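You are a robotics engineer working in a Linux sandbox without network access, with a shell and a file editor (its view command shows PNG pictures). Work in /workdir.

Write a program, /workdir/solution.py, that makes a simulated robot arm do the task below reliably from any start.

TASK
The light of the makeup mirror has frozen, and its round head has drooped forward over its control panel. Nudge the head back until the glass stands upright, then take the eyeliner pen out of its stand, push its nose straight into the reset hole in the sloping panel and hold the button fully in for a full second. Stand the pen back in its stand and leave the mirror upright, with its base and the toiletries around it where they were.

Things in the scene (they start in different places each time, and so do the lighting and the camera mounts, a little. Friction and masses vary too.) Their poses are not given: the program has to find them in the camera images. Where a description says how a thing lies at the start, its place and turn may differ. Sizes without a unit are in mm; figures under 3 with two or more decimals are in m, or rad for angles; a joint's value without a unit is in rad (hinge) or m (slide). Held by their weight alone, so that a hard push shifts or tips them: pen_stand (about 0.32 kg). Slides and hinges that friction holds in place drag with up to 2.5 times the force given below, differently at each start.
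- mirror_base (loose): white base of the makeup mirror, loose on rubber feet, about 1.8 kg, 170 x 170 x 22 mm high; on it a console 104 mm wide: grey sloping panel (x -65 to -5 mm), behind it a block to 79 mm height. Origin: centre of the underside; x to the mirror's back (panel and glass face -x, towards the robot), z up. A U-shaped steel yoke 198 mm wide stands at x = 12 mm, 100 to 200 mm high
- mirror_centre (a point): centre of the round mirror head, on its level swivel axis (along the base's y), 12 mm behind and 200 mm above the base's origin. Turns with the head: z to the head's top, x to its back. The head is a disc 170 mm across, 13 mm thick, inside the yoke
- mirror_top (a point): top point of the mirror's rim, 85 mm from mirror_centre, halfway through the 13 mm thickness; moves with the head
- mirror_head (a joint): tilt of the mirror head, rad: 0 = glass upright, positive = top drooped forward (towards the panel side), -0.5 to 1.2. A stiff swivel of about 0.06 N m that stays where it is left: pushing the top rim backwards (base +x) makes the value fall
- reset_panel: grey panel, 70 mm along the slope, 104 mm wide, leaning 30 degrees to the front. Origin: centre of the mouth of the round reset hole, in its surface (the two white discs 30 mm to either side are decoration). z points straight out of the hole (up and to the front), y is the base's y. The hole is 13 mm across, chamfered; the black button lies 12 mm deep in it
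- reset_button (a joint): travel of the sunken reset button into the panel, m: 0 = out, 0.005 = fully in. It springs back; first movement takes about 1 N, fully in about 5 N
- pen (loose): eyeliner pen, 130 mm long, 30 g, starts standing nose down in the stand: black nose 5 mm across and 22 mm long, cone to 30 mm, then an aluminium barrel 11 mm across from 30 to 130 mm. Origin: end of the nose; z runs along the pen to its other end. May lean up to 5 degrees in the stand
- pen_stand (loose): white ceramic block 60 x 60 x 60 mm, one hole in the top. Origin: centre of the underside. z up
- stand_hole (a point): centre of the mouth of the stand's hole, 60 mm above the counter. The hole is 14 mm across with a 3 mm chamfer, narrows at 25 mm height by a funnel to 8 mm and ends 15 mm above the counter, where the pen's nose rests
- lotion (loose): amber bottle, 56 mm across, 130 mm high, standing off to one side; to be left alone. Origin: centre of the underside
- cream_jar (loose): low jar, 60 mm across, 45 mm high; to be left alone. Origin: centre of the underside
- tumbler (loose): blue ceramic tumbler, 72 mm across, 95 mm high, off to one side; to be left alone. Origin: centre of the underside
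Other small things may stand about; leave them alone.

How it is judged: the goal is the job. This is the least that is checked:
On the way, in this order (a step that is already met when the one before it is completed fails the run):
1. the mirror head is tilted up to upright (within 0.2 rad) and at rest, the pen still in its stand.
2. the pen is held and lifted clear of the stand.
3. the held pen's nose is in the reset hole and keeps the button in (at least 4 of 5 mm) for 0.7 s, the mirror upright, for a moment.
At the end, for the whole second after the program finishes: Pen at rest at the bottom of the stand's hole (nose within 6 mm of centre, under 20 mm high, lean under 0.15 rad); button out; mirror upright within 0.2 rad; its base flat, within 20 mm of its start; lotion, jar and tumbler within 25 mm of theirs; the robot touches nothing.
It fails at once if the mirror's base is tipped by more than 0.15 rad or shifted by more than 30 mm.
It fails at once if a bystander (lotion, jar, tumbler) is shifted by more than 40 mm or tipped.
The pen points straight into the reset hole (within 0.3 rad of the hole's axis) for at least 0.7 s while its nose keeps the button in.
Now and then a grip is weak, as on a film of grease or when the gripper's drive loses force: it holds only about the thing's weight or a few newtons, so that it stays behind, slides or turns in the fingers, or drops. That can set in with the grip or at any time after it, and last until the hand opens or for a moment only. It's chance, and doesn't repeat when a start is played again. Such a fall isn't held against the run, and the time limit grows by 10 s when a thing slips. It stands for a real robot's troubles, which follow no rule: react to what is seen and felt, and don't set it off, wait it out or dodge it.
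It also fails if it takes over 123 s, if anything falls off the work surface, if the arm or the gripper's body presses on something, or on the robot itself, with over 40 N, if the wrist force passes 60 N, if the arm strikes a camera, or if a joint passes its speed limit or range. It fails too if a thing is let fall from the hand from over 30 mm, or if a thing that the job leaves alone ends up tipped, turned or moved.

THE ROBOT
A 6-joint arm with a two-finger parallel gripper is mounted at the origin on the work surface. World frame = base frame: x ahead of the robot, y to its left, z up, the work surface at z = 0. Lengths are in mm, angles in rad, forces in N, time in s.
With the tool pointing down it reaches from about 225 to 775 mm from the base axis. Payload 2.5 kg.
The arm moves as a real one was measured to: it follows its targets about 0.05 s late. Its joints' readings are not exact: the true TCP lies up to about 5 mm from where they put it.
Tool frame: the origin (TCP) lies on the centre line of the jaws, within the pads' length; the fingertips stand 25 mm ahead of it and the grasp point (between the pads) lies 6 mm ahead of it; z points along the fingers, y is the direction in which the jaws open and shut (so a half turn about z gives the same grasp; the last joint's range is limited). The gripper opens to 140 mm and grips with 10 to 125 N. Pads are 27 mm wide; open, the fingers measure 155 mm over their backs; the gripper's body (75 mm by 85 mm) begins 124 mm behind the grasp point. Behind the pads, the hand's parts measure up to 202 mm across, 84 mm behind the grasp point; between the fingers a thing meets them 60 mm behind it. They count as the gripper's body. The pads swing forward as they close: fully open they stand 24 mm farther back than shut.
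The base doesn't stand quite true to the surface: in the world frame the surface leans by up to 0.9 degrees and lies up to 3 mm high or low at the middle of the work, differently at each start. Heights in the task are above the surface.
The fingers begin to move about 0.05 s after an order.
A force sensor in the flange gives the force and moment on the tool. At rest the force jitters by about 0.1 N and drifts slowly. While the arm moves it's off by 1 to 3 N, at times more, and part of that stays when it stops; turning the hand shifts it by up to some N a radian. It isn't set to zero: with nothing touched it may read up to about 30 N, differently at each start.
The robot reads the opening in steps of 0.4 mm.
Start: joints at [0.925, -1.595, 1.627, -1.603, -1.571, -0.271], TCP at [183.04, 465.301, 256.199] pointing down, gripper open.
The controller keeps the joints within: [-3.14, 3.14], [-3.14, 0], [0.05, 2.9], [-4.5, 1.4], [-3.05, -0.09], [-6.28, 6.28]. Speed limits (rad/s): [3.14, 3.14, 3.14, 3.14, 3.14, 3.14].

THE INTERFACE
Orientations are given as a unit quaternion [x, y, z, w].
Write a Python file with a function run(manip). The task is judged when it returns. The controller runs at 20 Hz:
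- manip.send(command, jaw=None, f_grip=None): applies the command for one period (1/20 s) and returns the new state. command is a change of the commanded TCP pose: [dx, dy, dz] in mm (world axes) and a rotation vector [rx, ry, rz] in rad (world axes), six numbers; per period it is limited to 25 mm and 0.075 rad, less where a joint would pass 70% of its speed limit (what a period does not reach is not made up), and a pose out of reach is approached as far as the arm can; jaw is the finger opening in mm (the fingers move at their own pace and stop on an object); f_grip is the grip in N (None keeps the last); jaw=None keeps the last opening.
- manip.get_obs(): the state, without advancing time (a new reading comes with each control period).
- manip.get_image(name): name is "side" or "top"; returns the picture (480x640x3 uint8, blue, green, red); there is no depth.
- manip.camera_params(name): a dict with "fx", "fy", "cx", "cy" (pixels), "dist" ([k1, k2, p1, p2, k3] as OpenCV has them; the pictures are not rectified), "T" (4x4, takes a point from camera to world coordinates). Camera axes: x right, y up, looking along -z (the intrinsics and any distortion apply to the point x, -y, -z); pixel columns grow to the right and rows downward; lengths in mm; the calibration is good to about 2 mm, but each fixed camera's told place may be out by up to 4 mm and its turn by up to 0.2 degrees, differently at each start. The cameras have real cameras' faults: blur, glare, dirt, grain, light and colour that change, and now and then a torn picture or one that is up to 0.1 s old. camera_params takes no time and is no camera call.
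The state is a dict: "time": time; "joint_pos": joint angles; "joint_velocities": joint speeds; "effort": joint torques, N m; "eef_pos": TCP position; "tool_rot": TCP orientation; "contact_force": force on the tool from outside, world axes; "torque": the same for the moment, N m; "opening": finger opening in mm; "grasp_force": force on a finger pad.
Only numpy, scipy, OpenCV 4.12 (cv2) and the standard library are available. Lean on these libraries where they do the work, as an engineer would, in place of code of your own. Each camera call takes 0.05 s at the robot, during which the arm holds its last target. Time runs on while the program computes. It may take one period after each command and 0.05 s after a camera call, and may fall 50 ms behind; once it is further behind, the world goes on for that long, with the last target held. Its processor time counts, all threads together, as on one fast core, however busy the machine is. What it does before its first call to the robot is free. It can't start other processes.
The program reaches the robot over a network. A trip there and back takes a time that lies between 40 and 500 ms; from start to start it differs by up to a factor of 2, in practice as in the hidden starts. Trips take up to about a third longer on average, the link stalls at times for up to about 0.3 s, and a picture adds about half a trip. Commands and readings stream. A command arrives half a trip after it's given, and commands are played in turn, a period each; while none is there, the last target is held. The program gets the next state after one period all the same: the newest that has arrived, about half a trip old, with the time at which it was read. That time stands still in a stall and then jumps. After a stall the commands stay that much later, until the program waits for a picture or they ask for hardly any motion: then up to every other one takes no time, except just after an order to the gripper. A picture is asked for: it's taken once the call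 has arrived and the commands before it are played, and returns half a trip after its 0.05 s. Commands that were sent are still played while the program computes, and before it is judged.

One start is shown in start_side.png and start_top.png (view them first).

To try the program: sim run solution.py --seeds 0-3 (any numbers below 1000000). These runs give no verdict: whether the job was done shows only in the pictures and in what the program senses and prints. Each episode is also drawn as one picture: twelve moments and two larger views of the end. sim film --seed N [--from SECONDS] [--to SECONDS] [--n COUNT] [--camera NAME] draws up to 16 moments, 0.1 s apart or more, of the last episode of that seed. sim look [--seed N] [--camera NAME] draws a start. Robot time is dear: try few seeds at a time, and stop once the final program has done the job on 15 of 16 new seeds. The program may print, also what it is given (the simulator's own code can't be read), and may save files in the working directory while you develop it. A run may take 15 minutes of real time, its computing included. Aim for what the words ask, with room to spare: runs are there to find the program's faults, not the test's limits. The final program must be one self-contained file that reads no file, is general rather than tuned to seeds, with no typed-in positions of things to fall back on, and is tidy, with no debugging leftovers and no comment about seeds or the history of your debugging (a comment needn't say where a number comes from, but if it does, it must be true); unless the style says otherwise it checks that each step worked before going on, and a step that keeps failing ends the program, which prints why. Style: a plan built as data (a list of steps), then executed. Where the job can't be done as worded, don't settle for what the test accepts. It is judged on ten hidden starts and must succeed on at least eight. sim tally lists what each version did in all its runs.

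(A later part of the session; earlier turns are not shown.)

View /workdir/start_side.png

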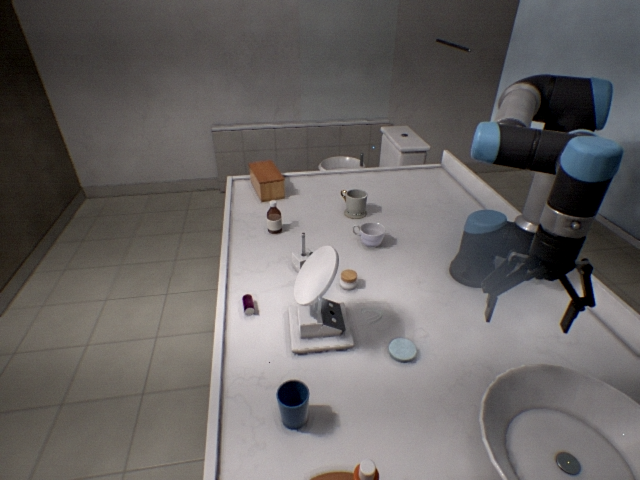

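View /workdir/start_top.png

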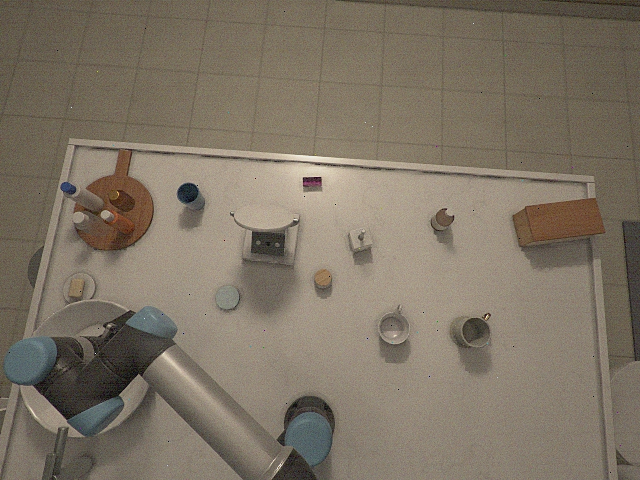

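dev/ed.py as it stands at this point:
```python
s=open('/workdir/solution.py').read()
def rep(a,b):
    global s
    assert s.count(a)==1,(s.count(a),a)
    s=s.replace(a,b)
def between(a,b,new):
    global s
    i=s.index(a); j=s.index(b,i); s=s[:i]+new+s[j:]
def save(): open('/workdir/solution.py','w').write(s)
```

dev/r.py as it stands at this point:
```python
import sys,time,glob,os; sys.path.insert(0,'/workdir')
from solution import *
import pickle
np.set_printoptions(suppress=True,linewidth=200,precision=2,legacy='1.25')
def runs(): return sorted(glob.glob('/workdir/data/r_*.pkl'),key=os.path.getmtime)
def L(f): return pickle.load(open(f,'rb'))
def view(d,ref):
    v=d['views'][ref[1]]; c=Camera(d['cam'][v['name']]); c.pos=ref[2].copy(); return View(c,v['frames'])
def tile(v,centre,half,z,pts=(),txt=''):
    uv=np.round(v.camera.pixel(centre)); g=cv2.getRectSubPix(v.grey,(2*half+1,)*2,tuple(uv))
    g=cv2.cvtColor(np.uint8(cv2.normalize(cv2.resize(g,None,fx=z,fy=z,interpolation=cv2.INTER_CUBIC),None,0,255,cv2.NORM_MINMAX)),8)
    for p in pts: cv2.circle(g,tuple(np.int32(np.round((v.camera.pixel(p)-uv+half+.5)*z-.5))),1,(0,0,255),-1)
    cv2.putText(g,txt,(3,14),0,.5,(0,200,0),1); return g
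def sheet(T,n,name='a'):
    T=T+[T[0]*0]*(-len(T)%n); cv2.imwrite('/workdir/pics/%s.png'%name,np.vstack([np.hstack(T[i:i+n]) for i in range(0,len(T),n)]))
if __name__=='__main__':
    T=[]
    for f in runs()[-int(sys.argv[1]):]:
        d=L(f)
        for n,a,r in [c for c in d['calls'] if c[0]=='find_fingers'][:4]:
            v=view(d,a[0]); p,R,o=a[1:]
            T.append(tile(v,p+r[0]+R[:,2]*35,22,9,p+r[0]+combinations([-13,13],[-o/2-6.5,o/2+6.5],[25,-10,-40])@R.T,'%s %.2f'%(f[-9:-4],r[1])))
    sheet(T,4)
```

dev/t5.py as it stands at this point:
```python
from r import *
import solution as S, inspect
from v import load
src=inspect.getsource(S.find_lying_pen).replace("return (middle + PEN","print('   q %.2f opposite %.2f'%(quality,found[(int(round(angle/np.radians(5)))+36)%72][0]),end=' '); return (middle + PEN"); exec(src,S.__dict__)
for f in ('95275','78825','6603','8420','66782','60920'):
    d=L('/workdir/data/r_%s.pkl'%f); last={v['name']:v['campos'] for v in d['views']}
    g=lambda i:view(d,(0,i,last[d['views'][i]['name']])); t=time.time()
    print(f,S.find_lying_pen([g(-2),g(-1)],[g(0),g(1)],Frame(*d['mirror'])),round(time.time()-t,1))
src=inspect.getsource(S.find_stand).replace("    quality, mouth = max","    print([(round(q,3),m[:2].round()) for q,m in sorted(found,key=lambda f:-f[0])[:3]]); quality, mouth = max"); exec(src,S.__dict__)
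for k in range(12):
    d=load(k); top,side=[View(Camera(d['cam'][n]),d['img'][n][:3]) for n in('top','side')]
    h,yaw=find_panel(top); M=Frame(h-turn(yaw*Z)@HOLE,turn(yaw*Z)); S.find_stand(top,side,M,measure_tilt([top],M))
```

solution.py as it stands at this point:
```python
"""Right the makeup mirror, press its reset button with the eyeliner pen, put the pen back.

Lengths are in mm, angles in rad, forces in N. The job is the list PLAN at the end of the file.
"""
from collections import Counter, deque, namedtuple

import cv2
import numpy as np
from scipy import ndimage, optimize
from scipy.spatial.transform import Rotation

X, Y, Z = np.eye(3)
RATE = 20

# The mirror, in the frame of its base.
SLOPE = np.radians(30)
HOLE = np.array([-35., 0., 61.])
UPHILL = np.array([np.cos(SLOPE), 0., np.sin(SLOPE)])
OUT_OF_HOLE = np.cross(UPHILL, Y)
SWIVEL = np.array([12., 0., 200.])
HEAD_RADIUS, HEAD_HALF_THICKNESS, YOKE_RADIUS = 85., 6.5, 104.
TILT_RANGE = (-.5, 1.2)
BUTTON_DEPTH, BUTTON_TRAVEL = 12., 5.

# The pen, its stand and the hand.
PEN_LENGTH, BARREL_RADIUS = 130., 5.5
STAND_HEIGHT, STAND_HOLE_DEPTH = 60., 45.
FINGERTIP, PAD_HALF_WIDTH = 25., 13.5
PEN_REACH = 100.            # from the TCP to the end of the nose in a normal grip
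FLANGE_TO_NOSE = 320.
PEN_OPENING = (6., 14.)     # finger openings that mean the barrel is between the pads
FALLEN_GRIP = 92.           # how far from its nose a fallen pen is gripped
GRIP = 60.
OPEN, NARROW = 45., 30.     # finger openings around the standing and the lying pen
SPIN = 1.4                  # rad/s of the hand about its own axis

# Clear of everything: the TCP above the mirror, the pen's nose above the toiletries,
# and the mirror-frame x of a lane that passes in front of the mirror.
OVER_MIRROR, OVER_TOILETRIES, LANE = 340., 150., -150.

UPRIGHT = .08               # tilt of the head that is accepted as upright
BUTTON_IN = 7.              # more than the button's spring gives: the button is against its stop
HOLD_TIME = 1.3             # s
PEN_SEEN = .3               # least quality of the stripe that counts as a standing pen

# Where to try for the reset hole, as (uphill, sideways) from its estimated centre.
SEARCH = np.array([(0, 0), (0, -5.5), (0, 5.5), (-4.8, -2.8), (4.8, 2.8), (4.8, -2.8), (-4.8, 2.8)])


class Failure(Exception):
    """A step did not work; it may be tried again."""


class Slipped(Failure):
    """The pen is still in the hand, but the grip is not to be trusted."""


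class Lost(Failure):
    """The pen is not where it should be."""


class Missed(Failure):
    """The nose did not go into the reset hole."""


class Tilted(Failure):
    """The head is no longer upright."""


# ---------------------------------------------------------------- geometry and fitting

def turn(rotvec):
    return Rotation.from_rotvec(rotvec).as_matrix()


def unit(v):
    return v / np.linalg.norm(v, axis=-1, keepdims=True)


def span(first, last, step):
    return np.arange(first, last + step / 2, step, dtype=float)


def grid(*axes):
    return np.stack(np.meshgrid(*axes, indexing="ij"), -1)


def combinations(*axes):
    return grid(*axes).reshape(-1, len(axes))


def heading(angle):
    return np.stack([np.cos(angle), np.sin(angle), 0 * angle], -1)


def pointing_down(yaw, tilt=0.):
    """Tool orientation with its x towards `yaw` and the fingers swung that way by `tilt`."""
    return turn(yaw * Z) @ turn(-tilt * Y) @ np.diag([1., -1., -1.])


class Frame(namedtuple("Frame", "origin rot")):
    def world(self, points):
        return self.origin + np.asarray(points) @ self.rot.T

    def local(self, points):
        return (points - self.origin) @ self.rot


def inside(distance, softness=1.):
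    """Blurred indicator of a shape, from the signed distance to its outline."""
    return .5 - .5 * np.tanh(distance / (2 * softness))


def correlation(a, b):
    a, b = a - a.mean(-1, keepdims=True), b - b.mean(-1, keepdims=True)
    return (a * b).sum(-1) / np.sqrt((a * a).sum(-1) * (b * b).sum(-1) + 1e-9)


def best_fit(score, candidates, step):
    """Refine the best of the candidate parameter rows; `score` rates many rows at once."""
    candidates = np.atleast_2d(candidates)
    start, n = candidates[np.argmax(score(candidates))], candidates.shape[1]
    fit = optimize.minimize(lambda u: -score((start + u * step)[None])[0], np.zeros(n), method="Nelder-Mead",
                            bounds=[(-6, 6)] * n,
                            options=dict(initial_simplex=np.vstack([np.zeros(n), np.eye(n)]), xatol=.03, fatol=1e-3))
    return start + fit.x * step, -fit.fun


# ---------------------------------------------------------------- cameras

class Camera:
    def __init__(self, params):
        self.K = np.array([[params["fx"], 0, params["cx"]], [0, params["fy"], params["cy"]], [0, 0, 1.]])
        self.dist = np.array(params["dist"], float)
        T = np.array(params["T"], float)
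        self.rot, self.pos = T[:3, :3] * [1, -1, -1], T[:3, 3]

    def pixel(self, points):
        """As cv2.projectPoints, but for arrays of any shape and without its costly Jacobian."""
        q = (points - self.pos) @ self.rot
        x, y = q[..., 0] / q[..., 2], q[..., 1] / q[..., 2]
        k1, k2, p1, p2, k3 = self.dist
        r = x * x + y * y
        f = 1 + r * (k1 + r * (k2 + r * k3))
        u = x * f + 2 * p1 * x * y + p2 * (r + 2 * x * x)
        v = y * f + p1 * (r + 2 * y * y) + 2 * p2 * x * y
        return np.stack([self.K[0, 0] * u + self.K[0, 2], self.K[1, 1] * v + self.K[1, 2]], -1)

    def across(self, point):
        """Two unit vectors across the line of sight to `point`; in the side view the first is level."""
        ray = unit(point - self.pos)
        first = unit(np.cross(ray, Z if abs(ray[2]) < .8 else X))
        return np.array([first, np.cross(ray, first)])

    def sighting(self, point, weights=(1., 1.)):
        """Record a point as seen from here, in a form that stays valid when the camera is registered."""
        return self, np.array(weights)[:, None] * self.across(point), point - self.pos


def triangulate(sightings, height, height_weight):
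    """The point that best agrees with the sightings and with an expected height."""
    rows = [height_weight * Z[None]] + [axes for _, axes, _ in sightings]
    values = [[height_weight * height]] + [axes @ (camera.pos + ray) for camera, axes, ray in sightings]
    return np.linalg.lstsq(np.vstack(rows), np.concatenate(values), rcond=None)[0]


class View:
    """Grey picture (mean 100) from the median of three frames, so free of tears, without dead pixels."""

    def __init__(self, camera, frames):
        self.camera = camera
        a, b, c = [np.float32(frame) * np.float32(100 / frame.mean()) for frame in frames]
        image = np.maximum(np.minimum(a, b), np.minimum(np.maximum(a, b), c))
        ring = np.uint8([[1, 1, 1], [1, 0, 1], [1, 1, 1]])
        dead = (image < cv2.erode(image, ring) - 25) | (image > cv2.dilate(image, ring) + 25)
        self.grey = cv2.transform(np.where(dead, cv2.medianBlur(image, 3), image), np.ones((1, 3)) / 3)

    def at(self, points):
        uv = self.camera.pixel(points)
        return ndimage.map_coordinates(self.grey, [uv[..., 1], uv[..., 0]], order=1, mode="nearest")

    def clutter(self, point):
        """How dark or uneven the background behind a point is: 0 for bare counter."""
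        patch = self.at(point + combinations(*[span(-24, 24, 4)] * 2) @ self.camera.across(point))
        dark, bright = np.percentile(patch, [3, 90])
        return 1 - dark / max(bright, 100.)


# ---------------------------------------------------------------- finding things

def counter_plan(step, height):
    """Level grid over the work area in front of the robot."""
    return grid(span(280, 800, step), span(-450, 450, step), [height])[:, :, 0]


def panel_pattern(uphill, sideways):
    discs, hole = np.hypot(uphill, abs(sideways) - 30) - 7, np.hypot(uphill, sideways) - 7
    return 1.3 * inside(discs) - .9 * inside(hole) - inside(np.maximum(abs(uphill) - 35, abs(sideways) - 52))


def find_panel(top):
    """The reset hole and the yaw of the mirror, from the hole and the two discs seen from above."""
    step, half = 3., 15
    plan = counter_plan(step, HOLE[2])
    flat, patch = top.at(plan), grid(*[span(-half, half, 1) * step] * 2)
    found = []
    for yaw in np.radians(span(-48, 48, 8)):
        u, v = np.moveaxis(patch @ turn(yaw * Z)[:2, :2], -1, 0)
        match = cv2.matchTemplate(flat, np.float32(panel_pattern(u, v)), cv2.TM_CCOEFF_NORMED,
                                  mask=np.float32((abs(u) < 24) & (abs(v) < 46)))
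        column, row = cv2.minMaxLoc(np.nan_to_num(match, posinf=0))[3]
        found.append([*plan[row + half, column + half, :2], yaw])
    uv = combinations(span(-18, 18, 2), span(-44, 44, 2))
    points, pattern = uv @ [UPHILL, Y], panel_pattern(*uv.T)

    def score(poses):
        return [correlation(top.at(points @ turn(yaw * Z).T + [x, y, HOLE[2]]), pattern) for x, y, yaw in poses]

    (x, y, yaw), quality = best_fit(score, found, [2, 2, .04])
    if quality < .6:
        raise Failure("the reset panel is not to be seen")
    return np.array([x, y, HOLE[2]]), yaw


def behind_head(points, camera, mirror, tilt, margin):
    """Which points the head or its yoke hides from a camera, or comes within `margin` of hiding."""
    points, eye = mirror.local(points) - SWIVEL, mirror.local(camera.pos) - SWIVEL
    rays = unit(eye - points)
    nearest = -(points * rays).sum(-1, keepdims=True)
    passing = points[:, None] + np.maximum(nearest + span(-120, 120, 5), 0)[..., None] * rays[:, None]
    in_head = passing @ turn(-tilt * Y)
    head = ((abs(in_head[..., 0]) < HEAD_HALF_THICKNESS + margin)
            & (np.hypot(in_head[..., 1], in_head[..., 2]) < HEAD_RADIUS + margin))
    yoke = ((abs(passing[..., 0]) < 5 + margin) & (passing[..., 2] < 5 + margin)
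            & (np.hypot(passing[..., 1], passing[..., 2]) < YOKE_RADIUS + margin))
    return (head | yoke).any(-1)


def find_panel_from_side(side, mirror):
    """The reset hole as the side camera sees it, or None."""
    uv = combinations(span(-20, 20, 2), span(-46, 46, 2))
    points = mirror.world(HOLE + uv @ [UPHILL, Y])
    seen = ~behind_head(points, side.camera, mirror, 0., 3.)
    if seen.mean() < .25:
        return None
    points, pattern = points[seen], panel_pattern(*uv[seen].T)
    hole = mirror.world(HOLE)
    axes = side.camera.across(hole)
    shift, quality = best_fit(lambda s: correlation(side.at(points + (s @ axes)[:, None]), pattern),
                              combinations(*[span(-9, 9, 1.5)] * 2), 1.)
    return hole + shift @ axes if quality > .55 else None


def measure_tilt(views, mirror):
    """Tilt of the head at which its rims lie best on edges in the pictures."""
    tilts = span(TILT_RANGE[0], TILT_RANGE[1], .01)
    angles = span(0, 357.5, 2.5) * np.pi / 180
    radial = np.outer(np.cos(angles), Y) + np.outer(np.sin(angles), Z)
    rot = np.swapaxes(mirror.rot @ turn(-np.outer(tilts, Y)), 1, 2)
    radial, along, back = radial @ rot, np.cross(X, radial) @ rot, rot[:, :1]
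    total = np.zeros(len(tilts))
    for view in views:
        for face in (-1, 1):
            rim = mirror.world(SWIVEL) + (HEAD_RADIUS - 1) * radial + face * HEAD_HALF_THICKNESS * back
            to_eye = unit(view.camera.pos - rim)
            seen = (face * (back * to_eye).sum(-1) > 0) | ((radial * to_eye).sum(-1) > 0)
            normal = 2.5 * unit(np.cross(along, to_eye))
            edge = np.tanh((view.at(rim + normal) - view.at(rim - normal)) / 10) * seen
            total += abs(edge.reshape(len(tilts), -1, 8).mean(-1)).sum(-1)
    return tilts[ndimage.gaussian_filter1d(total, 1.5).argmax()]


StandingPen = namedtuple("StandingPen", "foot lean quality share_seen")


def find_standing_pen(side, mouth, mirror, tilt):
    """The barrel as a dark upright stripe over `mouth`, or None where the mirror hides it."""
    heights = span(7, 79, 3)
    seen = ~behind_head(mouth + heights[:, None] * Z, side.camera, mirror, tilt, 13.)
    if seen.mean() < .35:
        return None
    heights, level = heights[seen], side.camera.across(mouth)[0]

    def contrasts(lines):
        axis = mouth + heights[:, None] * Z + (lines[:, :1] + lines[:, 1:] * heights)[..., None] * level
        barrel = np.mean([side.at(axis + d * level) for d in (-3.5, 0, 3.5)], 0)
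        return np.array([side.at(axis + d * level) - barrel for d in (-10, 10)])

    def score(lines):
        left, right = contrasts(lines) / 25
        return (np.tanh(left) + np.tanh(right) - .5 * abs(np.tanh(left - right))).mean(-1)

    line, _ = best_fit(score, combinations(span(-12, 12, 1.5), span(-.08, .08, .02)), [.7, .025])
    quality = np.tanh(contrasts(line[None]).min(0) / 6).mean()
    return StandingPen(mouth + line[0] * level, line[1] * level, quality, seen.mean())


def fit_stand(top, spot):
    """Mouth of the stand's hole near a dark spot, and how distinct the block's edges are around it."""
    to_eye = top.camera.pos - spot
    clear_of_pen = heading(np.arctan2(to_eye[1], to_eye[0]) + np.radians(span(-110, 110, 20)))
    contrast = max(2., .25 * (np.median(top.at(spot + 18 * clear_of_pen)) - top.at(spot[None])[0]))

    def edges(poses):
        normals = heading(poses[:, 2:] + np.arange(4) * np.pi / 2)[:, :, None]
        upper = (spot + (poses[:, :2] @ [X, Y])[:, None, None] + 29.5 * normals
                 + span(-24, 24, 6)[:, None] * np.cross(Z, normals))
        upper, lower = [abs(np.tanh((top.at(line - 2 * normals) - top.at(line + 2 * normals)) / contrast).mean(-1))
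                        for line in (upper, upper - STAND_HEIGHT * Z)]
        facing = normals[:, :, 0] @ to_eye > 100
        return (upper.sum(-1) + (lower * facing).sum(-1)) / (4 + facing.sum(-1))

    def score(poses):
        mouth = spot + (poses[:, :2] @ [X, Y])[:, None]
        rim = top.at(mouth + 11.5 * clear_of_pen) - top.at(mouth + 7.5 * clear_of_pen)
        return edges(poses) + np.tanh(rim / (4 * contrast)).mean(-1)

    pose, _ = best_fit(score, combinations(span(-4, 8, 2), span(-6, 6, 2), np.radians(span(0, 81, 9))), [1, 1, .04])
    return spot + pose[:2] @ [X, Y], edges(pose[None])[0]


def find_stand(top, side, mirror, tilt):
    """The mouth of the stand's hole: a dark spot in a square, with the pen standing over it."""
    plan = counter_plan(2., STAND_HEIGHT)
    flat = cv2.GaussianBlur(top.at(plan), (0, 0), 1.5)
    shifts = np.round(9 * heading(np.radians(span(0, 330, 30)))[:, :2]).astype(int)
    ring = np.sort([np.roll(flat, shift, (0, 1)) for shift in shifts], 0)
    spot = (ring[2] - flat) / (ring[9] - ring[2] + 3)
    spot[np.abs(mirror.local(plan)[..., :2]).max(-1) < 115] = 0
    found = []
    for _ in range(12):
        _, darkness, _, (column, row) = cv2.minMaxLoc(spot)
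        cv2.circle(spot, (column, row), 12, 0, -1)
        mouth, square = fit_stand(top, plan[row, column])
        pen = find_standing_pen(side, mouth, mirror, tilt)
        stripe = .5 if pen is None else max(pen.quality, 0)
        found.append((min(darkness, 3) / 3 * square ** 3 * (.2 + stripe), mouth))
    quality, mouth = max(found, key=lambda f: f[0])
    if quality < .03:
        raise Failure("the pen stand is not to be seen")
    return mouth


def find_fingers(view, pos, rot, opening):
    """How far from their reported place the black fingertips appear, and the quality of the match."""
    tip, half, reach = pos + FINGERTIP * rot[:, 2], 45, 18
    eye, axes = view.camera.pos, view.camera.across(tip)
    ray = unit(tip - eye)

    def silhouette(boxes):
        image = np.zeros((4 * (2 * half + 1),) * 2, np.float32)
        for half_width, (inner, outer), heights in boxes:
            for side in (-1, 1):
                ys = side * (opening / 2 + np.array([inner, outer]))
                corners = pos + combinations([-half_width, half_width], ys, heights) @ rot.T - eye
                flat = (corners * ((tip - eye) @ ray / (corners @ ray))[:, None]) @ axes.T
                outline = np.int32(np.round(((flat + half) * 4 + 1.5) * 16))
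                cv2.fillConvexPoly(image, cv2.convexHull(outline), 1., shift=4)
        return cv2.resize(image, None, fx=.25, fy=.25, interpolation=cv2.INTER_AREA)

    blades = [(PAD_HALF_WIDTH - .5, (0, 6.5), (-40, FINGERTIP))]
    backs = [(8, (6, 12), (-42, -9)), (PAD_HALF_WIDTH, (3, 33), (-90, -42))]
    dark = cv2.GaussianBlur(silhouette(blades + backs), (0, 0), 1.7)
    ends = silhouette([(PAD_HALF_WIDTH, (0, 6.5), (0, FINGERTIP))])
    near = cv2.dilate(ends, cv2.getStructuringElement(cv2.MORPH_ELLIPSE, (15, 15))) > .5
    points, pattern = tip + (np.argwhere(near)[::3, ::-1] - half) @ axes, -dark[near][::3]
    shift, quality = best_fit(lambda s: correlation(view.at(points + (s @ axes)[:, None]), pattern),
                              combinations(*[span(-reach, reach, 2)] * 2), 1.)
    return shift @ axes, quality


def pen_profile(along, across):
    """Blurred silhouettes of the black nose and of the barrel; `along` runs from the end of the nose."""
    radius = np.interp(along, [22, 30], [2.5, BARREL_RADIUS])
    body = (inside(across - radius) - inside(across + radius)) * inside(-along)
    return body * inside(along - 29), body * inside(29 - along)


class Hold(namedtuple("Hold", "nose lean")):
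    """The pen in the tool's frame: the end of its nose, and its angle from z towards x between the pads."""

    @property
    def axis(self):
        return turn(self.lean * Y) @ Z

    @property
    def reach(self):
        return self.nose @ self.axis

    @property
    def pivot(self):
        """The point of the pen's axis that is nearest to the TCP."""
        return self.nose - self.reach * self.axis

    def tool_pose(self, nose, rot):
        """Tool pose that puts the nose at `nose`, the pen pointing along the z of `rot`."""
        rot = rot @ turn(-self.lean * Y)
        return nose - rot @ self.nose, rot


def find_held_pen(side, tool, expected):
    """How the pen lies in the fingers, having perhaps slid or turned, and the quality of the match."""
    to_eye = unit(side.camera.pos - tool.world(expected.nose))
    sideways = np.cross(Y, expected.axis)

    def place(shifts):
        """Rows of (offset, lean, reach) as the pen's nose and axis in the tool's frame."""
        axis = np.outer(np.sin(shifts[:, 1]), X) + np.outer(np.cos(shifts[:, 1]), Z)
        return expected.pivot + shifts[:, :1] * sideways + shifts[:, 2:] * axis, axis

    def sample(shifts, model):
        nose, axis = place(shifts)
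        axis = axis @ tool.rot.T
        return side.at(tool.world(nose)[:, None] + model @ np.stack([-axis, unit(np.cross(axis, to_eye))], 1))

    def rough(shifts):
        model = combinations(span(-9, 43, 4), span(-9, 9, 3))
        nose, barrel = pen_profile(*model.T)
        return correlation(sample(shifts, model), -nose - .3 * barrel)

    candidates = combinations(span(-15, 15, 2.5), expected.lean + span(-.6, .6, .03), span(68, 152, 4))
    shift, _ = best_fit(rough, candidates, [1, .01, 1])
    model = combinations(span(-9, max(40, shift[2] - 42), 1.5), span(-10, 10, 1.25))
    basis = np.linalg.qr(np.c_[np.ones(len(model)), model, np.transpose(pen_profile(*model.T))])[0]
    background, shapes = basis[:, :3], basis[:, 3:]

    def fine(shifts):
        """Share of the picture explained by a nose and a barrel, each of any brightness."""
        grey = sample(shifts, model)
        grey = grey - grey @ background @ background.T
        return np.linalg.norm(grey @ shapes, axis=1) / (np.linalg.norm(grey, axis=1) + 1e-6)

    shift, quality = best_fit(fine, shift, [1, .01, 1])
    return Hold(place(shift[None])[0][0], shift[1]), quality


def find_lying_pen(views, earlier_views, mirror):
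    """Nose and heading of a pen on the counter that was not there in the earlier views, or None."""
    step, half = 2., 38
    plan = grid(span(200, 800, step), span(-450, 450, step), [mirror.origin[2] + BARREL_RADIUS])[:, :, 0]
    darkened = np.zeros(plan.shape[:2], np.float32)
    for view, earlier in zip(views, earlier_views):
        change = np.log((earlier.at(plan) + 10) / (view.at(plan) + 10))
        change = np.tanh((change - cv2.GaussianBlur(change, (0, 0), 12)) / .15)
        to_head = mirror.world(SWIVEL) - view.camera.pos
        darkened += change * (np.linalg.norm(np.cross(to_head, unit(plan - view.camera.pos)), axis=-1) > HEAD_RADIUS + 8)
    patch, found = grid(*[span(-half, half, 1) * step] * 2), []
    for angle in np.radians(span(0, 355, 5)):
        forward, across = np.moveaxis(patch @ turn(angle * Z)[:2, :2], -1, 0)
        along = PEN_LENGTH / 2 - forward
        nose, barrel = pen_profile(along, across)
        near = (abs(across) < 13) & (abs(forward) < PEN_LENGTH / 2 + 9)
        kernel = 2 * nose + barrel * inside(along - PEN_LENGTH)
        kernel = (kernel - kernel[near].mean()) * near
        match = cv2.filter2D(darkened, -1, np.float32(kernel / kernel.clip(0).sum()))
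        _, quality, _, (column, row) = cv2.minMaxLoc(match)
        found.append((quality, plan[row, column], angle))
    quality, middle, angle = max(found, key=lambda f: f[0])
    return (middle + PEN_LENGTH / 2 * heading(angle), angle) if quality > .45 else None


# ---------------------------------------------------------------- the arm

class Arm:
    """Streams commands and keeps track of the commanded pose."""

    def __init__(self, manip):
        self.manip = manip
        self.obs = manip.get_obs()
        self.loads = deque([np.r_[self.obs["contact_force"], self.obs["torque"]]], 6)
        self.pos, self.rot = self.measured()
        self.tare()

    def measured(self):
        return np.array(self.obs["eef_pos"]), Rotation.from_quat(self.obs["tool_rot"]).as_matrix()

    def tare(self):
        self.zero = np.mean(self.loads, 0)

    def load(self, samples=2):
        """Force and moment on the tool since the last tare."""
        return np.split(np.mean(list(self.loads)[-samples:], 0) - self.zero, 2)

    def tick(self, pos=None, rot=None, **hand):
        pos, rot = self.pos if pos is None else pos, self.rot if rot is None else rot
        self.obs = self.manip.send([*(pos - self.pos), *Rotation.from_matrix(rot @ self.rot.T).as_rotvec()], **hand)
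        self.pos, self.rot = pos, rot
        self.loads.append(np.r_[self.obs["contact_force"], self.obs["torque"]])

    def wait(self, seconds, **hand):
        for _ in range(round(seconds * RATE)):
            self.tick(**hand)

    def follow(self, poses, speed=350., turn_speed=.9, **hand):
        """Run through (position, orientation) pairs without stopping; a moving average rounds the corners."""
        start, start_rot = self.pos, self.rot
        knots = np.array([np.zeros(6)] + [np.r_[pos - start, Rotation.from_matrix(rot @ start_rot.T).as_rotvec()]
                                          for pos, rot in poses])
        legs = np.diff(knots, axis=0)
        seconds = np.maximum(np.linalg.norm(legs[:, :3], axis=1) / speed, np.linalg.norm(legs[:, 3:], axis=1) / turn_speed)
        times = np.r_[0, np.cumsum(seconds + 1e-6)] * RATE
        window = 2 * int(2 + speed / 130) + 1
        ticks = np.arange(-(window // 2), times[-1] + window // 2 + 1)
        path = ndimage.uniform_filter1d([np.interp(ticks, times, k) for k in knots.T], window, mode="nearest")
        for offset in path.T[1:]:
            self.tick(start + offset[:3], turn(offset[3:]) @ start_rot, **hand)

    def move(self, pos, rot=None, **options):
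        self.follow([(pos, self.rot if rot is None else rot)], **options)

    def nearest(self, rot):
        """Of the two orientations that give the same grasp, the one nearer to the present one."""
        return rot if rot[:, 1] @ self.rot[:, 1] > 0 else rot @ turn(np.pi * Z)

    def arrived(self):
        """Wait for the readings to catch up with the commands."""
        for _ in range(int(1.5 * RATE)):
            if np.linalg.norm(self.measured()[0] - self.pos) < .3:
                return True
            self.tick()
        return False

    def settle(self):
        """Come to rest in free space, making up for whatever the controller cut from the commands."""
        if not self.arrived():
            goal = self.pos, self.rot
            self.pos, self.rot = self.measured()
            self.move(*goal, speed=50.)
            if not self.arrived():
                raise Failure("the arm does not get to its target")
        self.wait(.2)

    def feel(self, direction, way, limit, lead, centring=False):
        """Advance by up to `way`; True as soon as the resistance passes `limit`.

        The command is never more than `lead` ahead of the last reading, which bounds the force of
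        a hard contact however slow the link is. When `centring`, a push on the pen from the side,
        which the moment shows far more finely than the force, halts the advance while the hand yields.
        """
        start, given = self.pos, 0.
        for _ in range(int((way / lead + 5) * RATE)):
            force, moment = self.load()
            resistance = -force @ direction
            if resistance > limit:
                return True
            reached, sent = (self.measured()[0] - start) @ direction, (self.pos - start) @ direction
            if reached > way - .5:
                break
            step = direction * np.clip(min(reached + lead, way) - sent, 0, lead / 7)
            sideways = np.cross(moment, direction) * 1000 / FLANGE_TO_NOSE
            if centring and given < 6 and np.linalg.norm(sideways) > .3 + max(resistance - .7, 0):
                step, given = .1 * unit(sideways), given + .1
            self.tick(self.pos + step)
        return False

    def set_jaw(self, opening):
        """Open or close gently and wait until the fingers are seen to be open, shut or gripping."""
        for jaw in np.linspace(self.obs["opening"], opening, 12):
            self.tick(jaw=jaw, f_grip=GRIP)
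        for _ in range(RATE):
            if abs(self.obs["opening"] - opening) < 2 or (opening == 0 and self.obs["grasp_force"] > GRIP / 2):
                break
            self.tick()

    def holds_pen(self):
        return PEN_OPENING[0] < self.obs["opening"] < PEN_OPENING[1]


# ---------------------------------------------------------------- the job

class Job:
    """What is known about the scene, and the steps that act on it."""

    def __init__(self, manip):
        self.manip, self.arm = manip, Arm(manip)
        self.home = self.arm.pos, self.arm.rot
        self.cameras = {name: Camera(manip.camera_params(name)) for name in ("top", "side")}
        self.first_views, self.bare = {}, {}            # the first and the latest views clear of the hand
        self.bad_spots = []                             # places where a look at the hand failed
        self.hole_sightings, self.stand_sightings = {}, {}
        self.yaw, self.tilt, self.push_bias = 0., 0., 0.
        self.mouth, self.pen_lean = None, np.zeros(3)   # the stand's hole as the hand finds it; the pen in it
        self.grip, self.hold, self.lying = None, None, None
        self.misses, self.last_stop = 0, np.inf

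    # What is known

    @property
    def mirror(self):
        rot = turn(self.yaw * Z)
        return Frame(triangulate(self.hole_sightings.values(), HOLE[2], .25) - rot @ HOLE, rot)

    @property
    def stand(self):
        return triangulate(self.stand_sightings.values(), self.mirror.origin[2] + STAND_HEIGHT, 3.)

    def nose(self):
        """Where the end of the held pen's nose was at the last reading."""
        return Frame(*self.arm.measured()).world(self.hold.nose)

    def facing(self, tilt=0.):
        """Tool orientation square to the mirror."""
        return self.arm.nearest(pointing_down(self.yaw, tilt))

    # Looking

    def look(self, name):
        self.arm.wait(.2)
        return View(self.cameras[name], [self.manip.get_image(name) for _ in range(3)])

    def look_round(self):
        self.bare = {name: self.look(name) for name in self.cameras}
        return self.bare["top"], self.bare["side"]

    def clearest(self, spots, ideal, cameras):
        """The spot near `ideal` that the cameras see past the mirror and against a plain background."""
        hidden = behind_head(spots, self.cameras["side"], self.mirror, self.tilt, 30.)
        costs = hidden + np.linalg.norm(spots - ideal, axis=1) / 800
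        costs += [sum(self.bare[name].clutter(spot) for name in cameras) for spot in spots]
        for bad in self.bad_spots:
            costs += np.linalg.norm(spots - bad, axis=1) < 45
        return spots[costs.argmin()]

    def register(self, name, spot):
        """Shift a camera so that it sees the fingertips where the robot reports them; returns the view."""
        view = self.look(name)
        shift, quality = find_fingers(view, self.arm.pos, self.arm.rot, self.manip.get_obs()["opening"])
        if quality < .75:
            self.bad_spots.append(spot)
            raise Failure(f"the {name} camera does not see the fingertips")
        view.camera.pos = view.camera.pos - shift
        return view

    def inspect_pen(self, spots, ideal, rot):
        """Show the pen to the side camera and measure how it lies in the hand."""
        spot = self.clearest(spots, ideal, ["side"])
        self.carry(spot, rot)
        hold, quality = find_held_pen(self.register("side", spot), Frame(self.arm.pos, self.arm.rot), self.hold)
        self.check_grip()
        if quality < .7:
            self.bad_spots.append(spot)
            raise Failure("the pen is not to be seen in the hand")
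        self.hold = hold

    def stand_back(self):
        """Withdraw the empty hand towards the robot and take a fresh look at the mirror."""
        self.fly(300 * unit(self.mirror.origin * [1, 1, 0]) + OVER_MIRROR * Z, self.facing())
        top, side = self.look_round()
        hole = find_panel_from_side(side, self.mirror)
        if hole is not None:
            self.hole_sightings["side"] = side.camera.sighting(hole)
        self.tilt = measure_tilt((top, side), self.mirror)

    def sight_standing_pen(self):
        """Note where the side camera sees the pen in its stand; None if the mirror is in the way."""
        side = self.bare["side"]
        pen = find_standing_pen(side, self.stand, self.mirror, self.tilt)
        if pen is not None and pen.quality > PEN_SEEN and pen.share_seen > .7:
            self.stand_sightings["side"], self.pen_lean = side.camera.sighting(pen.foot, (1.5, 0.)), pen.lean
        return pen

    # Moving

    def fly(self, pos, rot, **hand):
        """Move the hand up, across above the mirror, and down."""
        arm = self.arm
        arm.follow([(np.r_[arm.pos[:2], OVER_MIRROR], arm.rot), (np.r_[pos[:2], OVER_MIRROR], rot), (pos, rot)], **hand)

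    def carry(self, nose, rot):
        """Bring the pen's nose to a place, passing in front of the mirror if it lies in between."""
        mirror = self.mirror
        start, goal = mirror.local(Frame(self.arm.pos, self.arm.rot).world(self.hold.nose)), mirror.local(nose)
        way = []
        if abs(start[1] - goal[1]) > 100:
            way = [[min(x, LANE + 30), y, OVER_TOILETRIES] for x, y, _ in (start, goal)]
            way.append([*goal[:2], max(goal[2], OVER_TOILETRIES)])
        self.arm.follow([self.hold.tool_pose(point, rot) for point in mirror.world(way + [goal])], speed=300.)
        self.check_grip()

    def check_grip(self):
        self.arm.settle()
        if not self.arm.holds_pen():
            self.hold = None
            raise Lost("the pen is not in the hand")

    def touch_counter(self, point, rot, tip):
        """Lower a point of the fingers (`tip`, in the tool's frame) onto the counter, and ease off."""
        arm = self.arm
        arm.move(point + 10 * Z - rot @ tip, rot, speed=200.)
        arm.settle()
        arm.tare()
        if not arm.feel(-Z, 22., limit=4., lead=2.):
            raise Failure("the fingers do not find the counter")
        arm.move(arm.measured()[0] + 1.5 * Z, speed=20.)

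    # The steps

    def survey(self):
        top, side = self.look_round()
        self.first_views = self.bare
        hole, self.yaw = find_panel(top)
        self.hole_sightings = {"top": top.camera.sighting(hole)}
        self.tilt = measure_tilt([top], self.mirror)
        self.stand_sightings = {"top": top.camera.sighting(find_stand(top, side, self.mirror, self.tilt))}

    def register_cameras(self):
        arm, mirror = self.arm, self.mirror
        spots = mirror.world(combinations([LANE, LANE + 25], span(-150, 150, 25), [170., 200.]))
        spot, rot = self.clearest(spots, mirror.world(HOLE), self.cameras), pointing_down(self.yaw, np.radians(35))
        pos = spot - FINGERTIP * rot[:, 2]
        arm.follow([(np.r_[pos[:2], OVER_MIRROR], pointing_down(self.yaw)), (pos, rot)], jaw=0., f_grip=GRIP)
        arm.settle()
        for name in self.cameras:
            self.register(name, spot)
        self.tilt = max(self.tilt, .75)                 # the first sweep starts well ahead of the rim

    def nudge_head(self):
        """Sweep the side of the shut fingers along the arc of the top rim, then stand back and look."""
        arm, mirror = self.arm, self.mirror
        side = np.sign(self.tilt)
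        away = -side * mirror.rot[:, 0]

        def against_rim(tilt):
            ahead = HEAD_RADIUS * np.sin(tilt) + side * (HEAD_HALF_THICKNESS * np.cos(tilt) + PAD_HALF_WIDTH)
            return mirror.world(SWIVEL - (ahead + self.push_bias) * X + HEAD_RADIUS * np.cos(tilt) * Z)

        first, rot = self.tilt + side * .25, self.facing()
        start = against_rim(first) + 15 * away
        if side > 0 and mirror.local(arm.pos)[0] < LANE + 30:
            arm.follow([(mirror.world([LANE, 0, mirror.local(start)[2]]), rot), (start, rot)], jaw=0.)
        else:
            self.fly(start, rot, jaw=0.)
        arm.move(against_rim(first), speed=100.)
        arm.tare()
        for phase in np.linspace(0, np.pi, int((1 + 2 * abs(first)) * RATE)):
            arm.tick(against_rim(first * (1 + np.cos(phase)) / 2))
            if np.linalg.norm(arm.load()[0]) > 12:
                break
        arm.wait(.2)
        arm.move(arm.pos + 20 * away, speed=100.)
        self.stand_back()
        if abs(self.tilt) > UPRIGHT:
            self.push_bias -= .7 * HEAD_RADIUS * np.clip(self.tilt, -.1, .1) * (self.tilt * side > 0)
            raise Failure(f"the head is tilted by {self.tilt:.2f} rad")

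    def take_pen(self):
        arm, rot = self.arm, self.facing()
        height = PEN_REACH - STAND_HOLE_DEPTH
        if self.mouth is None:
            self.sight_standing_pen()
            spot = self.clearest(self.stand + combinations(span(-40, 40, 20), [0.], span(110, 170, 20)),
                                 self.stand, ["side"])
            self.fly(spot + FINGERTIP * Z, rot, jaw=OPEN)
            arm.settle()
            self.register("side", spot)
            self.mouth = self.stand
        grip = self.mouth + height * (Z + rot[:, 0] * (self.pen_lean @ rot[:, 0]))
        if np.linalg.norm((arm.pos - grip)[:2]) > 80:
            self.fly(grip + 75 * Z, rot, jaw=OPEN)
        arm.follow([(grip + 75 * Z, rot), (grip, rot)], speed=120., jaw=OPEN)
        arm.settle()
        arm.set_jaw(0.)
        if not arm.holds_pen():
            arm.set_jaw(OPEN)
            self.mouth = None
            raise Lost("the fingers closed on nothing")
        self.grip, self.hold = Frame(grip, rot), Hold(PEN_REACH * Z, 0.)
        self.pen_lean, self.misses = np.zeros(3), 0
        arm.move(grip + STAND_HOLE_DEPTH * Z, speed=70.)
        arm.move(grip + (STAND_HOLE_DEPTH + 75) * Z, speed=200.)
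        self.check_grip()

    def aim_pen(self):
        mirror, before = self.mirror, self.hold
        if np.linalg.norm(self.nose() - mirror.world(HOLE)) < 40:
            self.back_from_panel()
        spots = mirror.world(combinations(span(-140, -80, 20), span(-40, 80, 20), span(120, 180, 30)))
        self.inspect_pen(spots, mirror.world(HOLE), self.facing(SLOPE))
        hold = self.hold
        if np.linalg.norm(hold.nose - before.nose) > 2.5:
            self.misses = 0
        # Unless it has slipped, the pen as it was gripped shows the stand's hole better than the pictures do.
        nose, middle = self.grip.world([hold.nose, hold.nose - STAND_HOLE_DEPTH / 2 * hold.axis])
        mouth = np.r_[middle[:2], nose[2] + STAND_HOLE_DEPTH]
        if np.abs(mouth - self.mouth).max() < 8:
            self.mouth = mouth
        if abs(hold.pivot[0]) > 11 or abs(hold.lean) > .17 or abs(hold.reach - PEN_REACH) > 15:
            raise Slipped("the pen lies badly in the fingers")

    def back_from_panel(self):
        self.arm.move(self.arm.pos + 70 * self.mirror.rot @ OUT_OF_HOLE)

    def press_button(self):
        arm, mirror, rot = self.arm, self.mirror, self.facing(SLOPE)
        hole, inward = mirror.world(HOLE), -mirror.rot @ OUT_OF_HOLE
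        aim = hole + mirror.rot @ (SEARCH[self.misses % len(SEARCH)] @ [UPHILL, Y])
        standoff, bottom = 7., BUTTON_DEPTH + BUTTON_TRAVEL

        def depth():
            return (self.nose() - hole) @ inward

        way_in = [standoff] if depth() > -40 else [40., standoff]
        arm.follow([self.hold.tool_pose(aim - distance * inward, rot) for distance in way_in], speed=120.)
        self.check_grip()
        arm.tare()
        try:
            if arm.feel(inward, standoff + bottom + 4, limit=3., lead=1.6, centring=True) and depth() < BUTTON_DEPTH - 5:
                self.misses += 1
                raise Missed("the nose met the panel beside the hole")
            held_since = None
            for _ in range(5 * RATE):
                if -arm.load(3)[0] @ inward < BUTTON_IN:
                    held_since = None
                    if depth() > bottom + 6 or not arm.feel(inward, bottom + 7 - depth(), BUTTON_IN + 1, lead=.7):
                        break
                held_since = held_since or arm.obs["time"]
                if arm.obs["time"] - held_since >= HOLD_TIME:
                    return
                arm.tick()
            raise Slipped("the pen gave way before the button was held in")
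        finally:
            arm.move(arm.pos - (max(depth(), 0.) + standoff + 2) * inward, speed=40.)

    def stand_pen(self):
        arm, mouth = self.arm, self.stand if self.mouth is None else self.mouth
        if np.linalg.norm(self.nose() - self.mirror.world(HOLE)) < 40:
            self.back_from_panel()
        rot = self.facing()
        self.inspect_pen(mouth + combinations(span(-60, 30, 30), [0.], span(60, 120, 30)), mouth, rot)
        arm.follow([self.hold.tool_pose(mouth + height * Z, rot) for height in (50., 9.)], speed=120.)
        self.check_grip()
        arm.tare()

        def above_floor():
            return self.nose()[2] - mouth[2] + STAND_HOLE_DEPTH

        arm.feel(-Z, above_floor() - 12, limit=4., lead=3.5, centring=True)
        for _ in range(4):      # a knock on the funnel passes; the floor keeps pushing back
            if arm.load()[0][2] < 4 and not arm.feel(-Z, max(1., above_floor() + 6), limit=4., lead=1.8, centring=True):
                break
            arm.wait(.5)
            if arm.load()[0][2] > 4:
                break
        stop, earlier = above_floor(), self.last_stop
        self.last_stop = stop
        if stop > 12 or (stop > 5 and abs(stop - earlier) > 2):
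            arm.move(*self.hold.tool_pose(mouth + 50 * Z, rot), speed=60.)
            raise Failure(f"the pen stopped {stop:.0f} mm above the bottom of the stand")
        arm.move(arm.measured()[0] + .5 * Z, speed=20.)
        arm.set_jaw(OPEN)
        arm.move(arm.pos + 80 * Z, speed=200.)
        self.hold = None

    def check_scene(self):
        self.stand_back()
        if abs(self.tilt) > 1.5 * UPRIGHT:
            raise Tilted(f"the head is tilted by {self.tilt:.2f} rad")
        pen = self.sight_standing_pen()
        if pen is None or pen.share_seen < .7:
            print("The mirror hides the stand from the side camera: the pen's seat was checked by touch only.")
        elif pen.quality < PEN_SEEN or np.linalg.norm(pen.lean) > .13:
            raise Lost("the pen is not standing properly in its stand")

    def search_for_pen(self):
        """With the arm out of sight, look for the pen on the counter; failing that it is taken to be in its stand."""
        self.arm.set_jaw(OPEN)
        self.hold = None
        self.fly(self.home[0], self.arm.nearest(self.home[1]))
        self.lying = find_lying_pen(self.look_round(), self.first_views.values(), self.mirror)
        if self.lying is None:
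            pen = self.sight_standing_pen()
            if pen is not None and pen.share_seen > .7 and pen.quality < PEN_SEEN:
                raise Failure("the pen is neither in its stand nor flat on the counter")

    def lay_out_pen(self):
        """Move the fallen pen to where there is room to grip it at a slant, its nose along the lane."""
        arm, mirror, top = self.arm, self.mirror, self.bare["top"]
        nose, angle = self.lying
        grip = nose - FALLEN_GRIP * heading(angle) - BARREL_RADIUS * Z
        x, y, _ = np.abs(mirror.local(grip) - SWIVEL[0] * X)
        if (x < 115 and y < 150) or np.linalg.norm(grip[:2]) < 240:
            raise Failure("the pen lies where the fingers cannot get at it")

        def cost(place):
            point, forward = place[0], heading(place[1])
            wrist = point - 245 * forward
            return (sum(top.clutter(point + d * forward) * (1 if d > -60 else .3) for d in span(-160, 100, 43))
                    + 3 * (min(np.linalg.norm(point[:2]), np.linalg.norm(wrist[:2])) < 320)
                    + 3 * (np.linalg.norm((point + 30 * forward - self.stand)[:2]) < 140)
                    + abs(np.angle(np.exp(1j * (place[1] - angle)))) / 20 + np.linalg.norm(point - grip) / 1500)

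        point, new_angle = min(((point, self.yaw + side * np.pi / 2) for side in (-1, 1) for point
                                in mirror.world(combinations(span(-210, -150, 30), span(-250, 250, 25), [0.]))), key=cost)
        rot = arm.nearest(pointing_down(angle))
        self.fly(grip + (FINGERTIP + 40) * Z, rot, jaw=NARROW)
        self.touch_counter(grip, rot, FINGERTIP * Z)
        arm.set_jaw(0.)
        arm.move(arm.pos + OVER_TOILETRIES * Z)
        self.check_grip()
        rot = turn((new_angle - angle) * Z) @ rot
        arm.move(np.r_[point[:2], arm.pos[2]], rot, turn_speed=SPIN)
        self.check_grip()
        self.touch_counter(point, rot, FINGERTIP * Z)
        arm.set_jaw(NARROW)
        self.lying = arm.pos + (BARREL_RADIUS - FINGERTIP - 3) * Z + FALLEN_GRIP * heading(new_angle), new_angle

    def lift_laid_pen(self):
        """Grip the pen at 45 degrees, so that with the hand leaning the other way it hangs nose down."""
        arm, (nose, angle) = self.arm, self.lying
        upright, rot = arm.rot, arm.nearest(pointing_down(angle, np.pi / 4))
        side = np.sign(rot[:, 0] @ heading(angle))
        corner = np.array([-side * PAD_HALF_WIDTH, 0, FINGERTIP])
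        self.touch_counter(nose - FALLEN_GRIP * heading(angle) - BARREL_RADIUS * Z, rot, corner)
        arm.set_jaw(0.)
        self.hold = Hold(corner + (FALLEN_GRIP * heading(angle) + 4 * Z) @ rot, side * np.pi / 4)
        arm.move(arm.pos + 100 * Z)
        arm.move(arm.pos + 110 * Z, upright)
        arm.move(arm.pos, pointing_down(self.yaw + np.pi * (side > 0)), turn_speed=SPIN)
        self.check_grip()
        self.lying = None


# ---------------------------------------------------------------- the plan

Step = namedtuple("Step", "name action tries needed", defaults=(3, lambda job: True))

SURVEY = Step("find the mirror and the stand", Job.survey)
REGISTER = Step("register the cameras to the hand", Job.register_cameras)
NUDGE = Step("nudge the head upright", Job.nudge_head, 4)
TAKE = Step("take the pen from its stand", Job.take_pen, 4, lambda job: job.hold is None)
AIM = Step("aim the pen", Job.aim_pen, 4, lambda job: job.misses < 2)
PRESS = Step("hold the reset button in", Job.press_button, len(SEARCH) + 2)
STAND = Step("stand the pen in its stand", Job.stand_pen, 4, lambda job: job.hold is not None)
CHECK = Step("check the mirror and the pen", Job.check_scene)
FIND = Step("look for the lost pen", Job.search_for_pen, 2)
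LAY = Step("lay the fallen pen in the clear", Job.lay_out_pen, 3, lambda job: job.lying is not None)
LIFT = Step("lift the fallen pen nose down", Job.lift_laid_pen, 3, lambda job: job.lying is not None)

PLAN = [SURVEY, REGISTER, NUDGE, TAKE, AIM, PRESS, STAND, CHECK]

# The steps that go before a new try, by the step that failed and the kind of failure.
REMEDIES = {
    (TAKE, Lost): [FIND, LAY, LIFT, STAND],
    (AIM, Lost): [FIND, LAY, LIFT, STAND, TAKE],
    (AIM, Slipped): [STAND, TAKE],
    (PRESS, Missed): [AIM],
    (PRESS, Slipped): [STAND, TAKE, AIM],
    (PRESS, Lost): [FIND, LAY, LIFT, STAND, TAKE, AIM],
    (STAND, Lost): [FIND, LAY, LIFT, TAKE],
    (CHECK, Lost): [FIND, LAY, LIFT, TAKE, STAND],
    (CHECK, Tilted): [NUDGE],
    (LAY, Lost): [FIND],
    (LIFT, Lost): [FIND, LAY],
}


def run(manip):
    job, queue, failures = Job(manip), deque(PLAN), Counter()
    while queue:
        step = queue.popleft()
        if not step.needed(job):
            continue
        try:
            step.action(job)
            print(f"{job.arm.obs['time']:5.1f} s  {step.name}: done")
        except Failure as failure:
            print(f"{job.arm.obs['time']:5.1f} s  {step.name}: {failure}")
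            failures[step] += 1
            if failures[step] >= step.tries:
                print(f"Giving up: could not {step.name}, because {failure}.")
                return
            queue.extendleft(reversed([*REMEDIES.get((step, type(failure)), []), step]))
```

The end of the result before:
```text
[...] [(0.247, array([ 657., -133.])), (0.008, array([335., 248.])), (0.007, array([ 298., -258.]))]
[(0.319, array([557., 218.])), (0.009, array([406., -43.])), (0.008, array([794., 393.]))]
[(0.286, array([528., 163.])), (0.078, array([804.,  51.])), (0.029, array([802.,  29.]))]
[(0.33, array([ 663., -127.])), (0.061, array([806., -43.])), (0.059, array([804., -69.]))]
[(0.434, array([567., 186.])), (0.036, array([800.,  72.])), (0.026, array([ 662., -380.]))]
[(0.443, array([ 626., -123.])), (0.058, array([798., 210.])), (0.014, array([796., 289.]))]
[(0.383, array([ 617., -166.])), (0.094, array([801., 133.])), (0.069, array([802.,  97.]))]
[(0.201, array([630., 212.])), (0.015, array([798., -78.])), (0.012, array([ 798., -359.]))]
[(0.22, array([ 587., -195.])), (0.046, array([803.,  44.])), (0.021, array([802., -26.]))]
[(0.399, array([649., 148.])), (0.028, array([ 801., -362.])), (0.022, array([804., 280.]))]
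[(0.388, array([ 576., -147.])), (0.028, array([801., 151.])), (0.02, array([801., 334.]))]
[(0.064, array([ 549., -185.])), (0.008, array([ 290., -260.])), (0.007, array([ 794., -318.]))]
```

```bash
cd /workdir/dev; python3 - <<'E'
from ed import *
between("def pen_profile","class Hold(",'''def pen_profile(along, across):
    """Blurred silhouettes of the black nose and of the barrel; `along` runs from the end of the nose."""
    radius = np.interp(along, [22, 30], [2.5, BARREL_RADIUS])
    body = (inside(across - radius) - inside(across + radius)) * inside(-along) * inside(along - PEN_LENGTH)
    return body * inside(along - 29), body * inside(29 - along)


def sample_along_pen(view, noses, axes, model):
    """Grey values at the model's (along, across) points, a row for each pose of the pen."""
    across = unit(np.cross(axes, view.camera.pos - noses))
    return view.at(noses[:, None] + model @ np.stack([-axes, across], 1))


def pen_matcher(view, length):
    """Rates poses by how much of the picture a nose and a shiny barrel of any brightness explain."""
    model = combinations(span(-9, length, 1.5), span(-10, 10, 1.25))
    nose, barrel = pen_profile(*model.T)
    basis = np.linalg.qr(np.c_[np.ones(len(model)), model, nose, barrel, barrel * inside(abs(model[:, 1]) - 2)])[0]
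    background, shapes = basis[:, :3], basis[:, 3:]

    def match(noses, axes):
        grey = sample_along_pen(view, noses, axes, model)
        grey = grey - grey @ background @ background.T
        return np.linalg.norm(grey @ shapes, axis=1) / (np.linalg.norm(grey, axis=1) + 1e-6)

    return match


''')
between("def find_held_pen","# ---------------------------------------------------------------- the arm",'''def find_held_pen(side, tool, expected):
    """How the pen lies in the fingers, having perhaps slid or turned, and the quality of the match."""
    def place(rows):
        """Rows of (offset, lean, reach) as the pen's nose and axis in the world."""
        axes = np.outer(np.sin(rows[:, 1]), X) + np.outer(np.cos(rows[:, 1]), Z)
        noses = expected.pivot + rows[:, :1] * np.cross(Y, expected.axis) + rows[:, 2:] * axes
        return tool.world(noses), axes @ tool.rot.T

    model = combinations(span(-9, 43, 4), span(-9, 9, 3))
    nose, barrel = pen_profile(*model.T)
    row, _ = best_fit(lambda rows: correlation(sample_along_pen(side, *place(rows), model), -nose - .3 * barrel),
                      combinations(span(-15, 15, 2.5), expected.lean + span(-.6, .6, .03), span(68, 152, 4)),
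                      [1, .01, 1])
    match = pen_matcher(side, max(40, row[2] - 42))
    row, quality = best_fit(lambda rows: match(*place(rows)), row, [1, .01, 1])
    return Hold(tool.local(place(row[None])[0][0]), row[1]), quality


def find_lying_pen(views, earlier_views, mirror):
    """Nose and heading of a pen on the counter that was not there in the earlier views, or None."""
    step, half = 3., 22
    plan = grid(span(200, 780, step), span(-450, 450, step), [mirror.origin[2] + BARREL_RADIUS])[:, :, 0]
    darkened = np.zeros(plan.shape[:2], np.float32)
    for view, earlier in zip(views, earlier_views):
        change = np.log((earlier.at(plan) + 10) / (view.at(plan) + 10))
        change = np.tanh((change - cv2.GaussianBlur(change, (0, 0), 8)) / .15)
        to_head = mirror.world(SWIVEL) - view.camera.pos
        darkened += change * (np.linalg.norm(np.cross(to_head, unit(plan - view.camera.pos)), axis=-1) > HEAD_RADIUS + 8)
    patch, angles, bars = grid(*[span(-half, half, 1) * step] * 2), np.radians(span(0, 174, 6)), []
    for angle in angles:
        along, across = np.moveaxis(patch @ turn(angle * Z)[:2, :2], -1, 0)
        strips = [inside(abs(along) - 60) * inside(abs(across - offset) - 5) for offset in (0, -14, 14)]
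        bar, left, right = [cv2.filter2D(darkened, -1, np.float32(strip / strip.sum())) for strip in strips]
        bars.append(bar - np.maximum(left, right))
    strength, direction = np.max(bars, 0), angles[np.argmax(bars, 0)]
    matchers = [pen_matcher(view, PEN_LENGTH + 6) for view in views]

    def score(poses):
        axes = heading(poses[:, 2])
        noses = np.c_[poses[:, :2], np.full(len(poses), plan[0, 0, 2])] + PEN_LENGTH / 2 * axes
        return .7 * matchers[0](noses, axes) + .3 * matchers[1](noses, axes)

    for _ in range(3):
        _, peak, _, (column, row) = cv2.minMaxLoc(strength)
        cv2.circle(strength, (column, row), 15, 0, -1)
        angle = direction[row, column]
        middles = plan[row, column] + combinations(span(-15, 15, 3), span(-3, 3, 1.5), [0.]) @ turn(angle * Z).T
        poses = [[*middle[:2], angle + swing + end] for middle in middles for swing in (-.035, 0, .035) for end in (0, np.pi)]
        (x, y, angle), quality = best_fit(score, poses, [1, 1, .015])
        if peak > .3 and quality > .55:
            return np.array([x, y, plan[0, 0, 2]]) + PEN_LENGTH / 2 * heading(angle), angle
    return None


''')
rep("    spot[np.abs(mirror.local(plan)[..., :2]).max(-1) < 115] = 0\n","    spot[(np.abs(mirror.local(plan)[..., :2]).max(-1) < 115) | (np.linalg.norm(plan, axis=-1) > ARM_REACH)] = 0\n")
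rep("RATE = 20\n","RATE = 20\nARM_REACH = 775.\n")
rep("if quality < .03:","if quality < .015:")
save()
E
cd ..; cat > dev/t5.py <<'E'
from r import *
import solution as S, inspect
src=inspect.getsource(S.find_lying_pen).replace("        if peak >","        print('   peak %.2f q %.2f opp %.2f'%(peak,quality,best_fit(score,[x,y,angle+np.pi],[1,1,.015])[1]),[m(np.array([[x,y,plan[0,0,2]]])+65*heading(angle),heading(angle)[None]) for m in matchers])\n        if peak >"); exec(src,S.__dict__)
for f in ('95275','78825','6603','8420','66782','60920'):
    d=L('/workdir/data/r_%s.pkl'%f); last={v['name']:v['campos'] for v in d['views']}
    g=lambda i:view(d,(0,i,last[d['views'][i]['name']])); t=time.time()
    print(f,S.find_lying_pen([g(-2),g(-1)],[g(0),g(1)],Frame(*d['mirror'])),round(time.time()-t,1))
for f in runs():
    d=L(f)
    for n,a,r in d['calls']:
        if n=='find_held_pen' and len(a)==3 and isinstance(a[1],np.ndarray):
            h,q=find_held_pen(view(d,a[0]),Frame(a[1],a[2]),Hold(100*Z,0.)); print(f[-9:-4],np.round(r[0],3),round(r[1],2),'->',h.pivot[0].round(2),round(h.lean,3),h.reach.round(2),round(q,2))
E
python3 dev/t5.py
```

```text
   peak 1.15 q 0.73 opp 0.67 [array([0.76]), array([0.66])]
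95275 (array([471.77, -82.66,   5.37]), 0.08124997619612356) 3.5
   peak 1.11 q 0.69 opp 0.49 [array([0.71]), array([0.66])]
78825 (array([447.58,  66.97,   8.17]), 6.180489452735313) 2.9
   peak 1.29 q 0.76 opp 0.65 [array([0.73]), array([0.83])]
6603 (array([445.14,  44.18,   7.35]), 6.014920207109548) 2.7
   peak 1.29 q 0.56 opp 0.56 [array([0.6]), array([0.47])]
8420 (array([768.97, -11.39,   8.79]), 4.796837465650994) 3.3
   peak 0.73 q 0.40 opp 0.42 [array([0.51]), array([0.15])]
   peak 0.65 q 0.50 opp 0.36 [array([0.6]), array([0.27])]
   peak 0.62 q 0.42 opp 0.36 [array([0.52]), array([0.16])]
66782 None 3.9
   peak 0.83 q 0.51 opp 0.47 [array([0.58]), array([0.33])]
   peak 0.82 q 0.49 opp 0.50 [array([0.65]), array([0.1])]
   peak 0.79 q 0.54 opp 0.56 [array([0.7]), array([0.16])]
60920 None 4.8
73801 [ 2.18 -0.02 90.88] 0.99 -> 2.2 -0.024 90.84 0.99
73801 [ 2.19 -0.01 92.61] 0.98 -> 2.21 -0.01 92.6 0.98
72872 [-2.16 -0.01 97.48] 0.98 -> -2.09 -0.015 97.6 0.98
72872 [-1.48 -0.02 96.33] 0.98 -> -1.42 -0.02 96.41 0.98
66782 [ 0.19 -0.01 96.13] 0.95 -> 0.17 -0.012 96.13 0.95
66782 [ 1.51 -0.02 95.47] 0.95 -> 1.69 -0.019 95.47 0.95
69762 [  2.5   -0.04 102.07] 0.92 -> 2.81 -0.04 101.96 0.92
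69762 [ 0.55 -0.02 99.93] 0.98 -> 0.62 -0.017 99.94 0.98
60920 [ -3.04   0.03 102.81] 0.95 -> -3.08 0.028 102.77 0.96
60920 [ -0.32   0.   102.64] 0.95 -> -0.28 0.004 102.7 0.95
63718 [ -0.27   0.01 103.15] 0.96 -> -0.01 0.006 103.18 0.96
63718 [  1.8   -0.02 104.83] 0.98 -> 1.88 -0.018 104.8 0.98
45718 [ 0.49  0.   97.18] 0.98 -> 0.35 0.006 97.21 0.98
45718 [ 0.57  0.   97.22] 0.96 -> 0.59 0.002 97.24 0.97
_8420 [ -0.53  -0.02 101.56] 0.97 -> -0.43 -0.025 101.57 0.97
_8420 [  0.17  -0.03 101.5 ] 0.98 -> 0.29 -0.032 101.5 0.98
```

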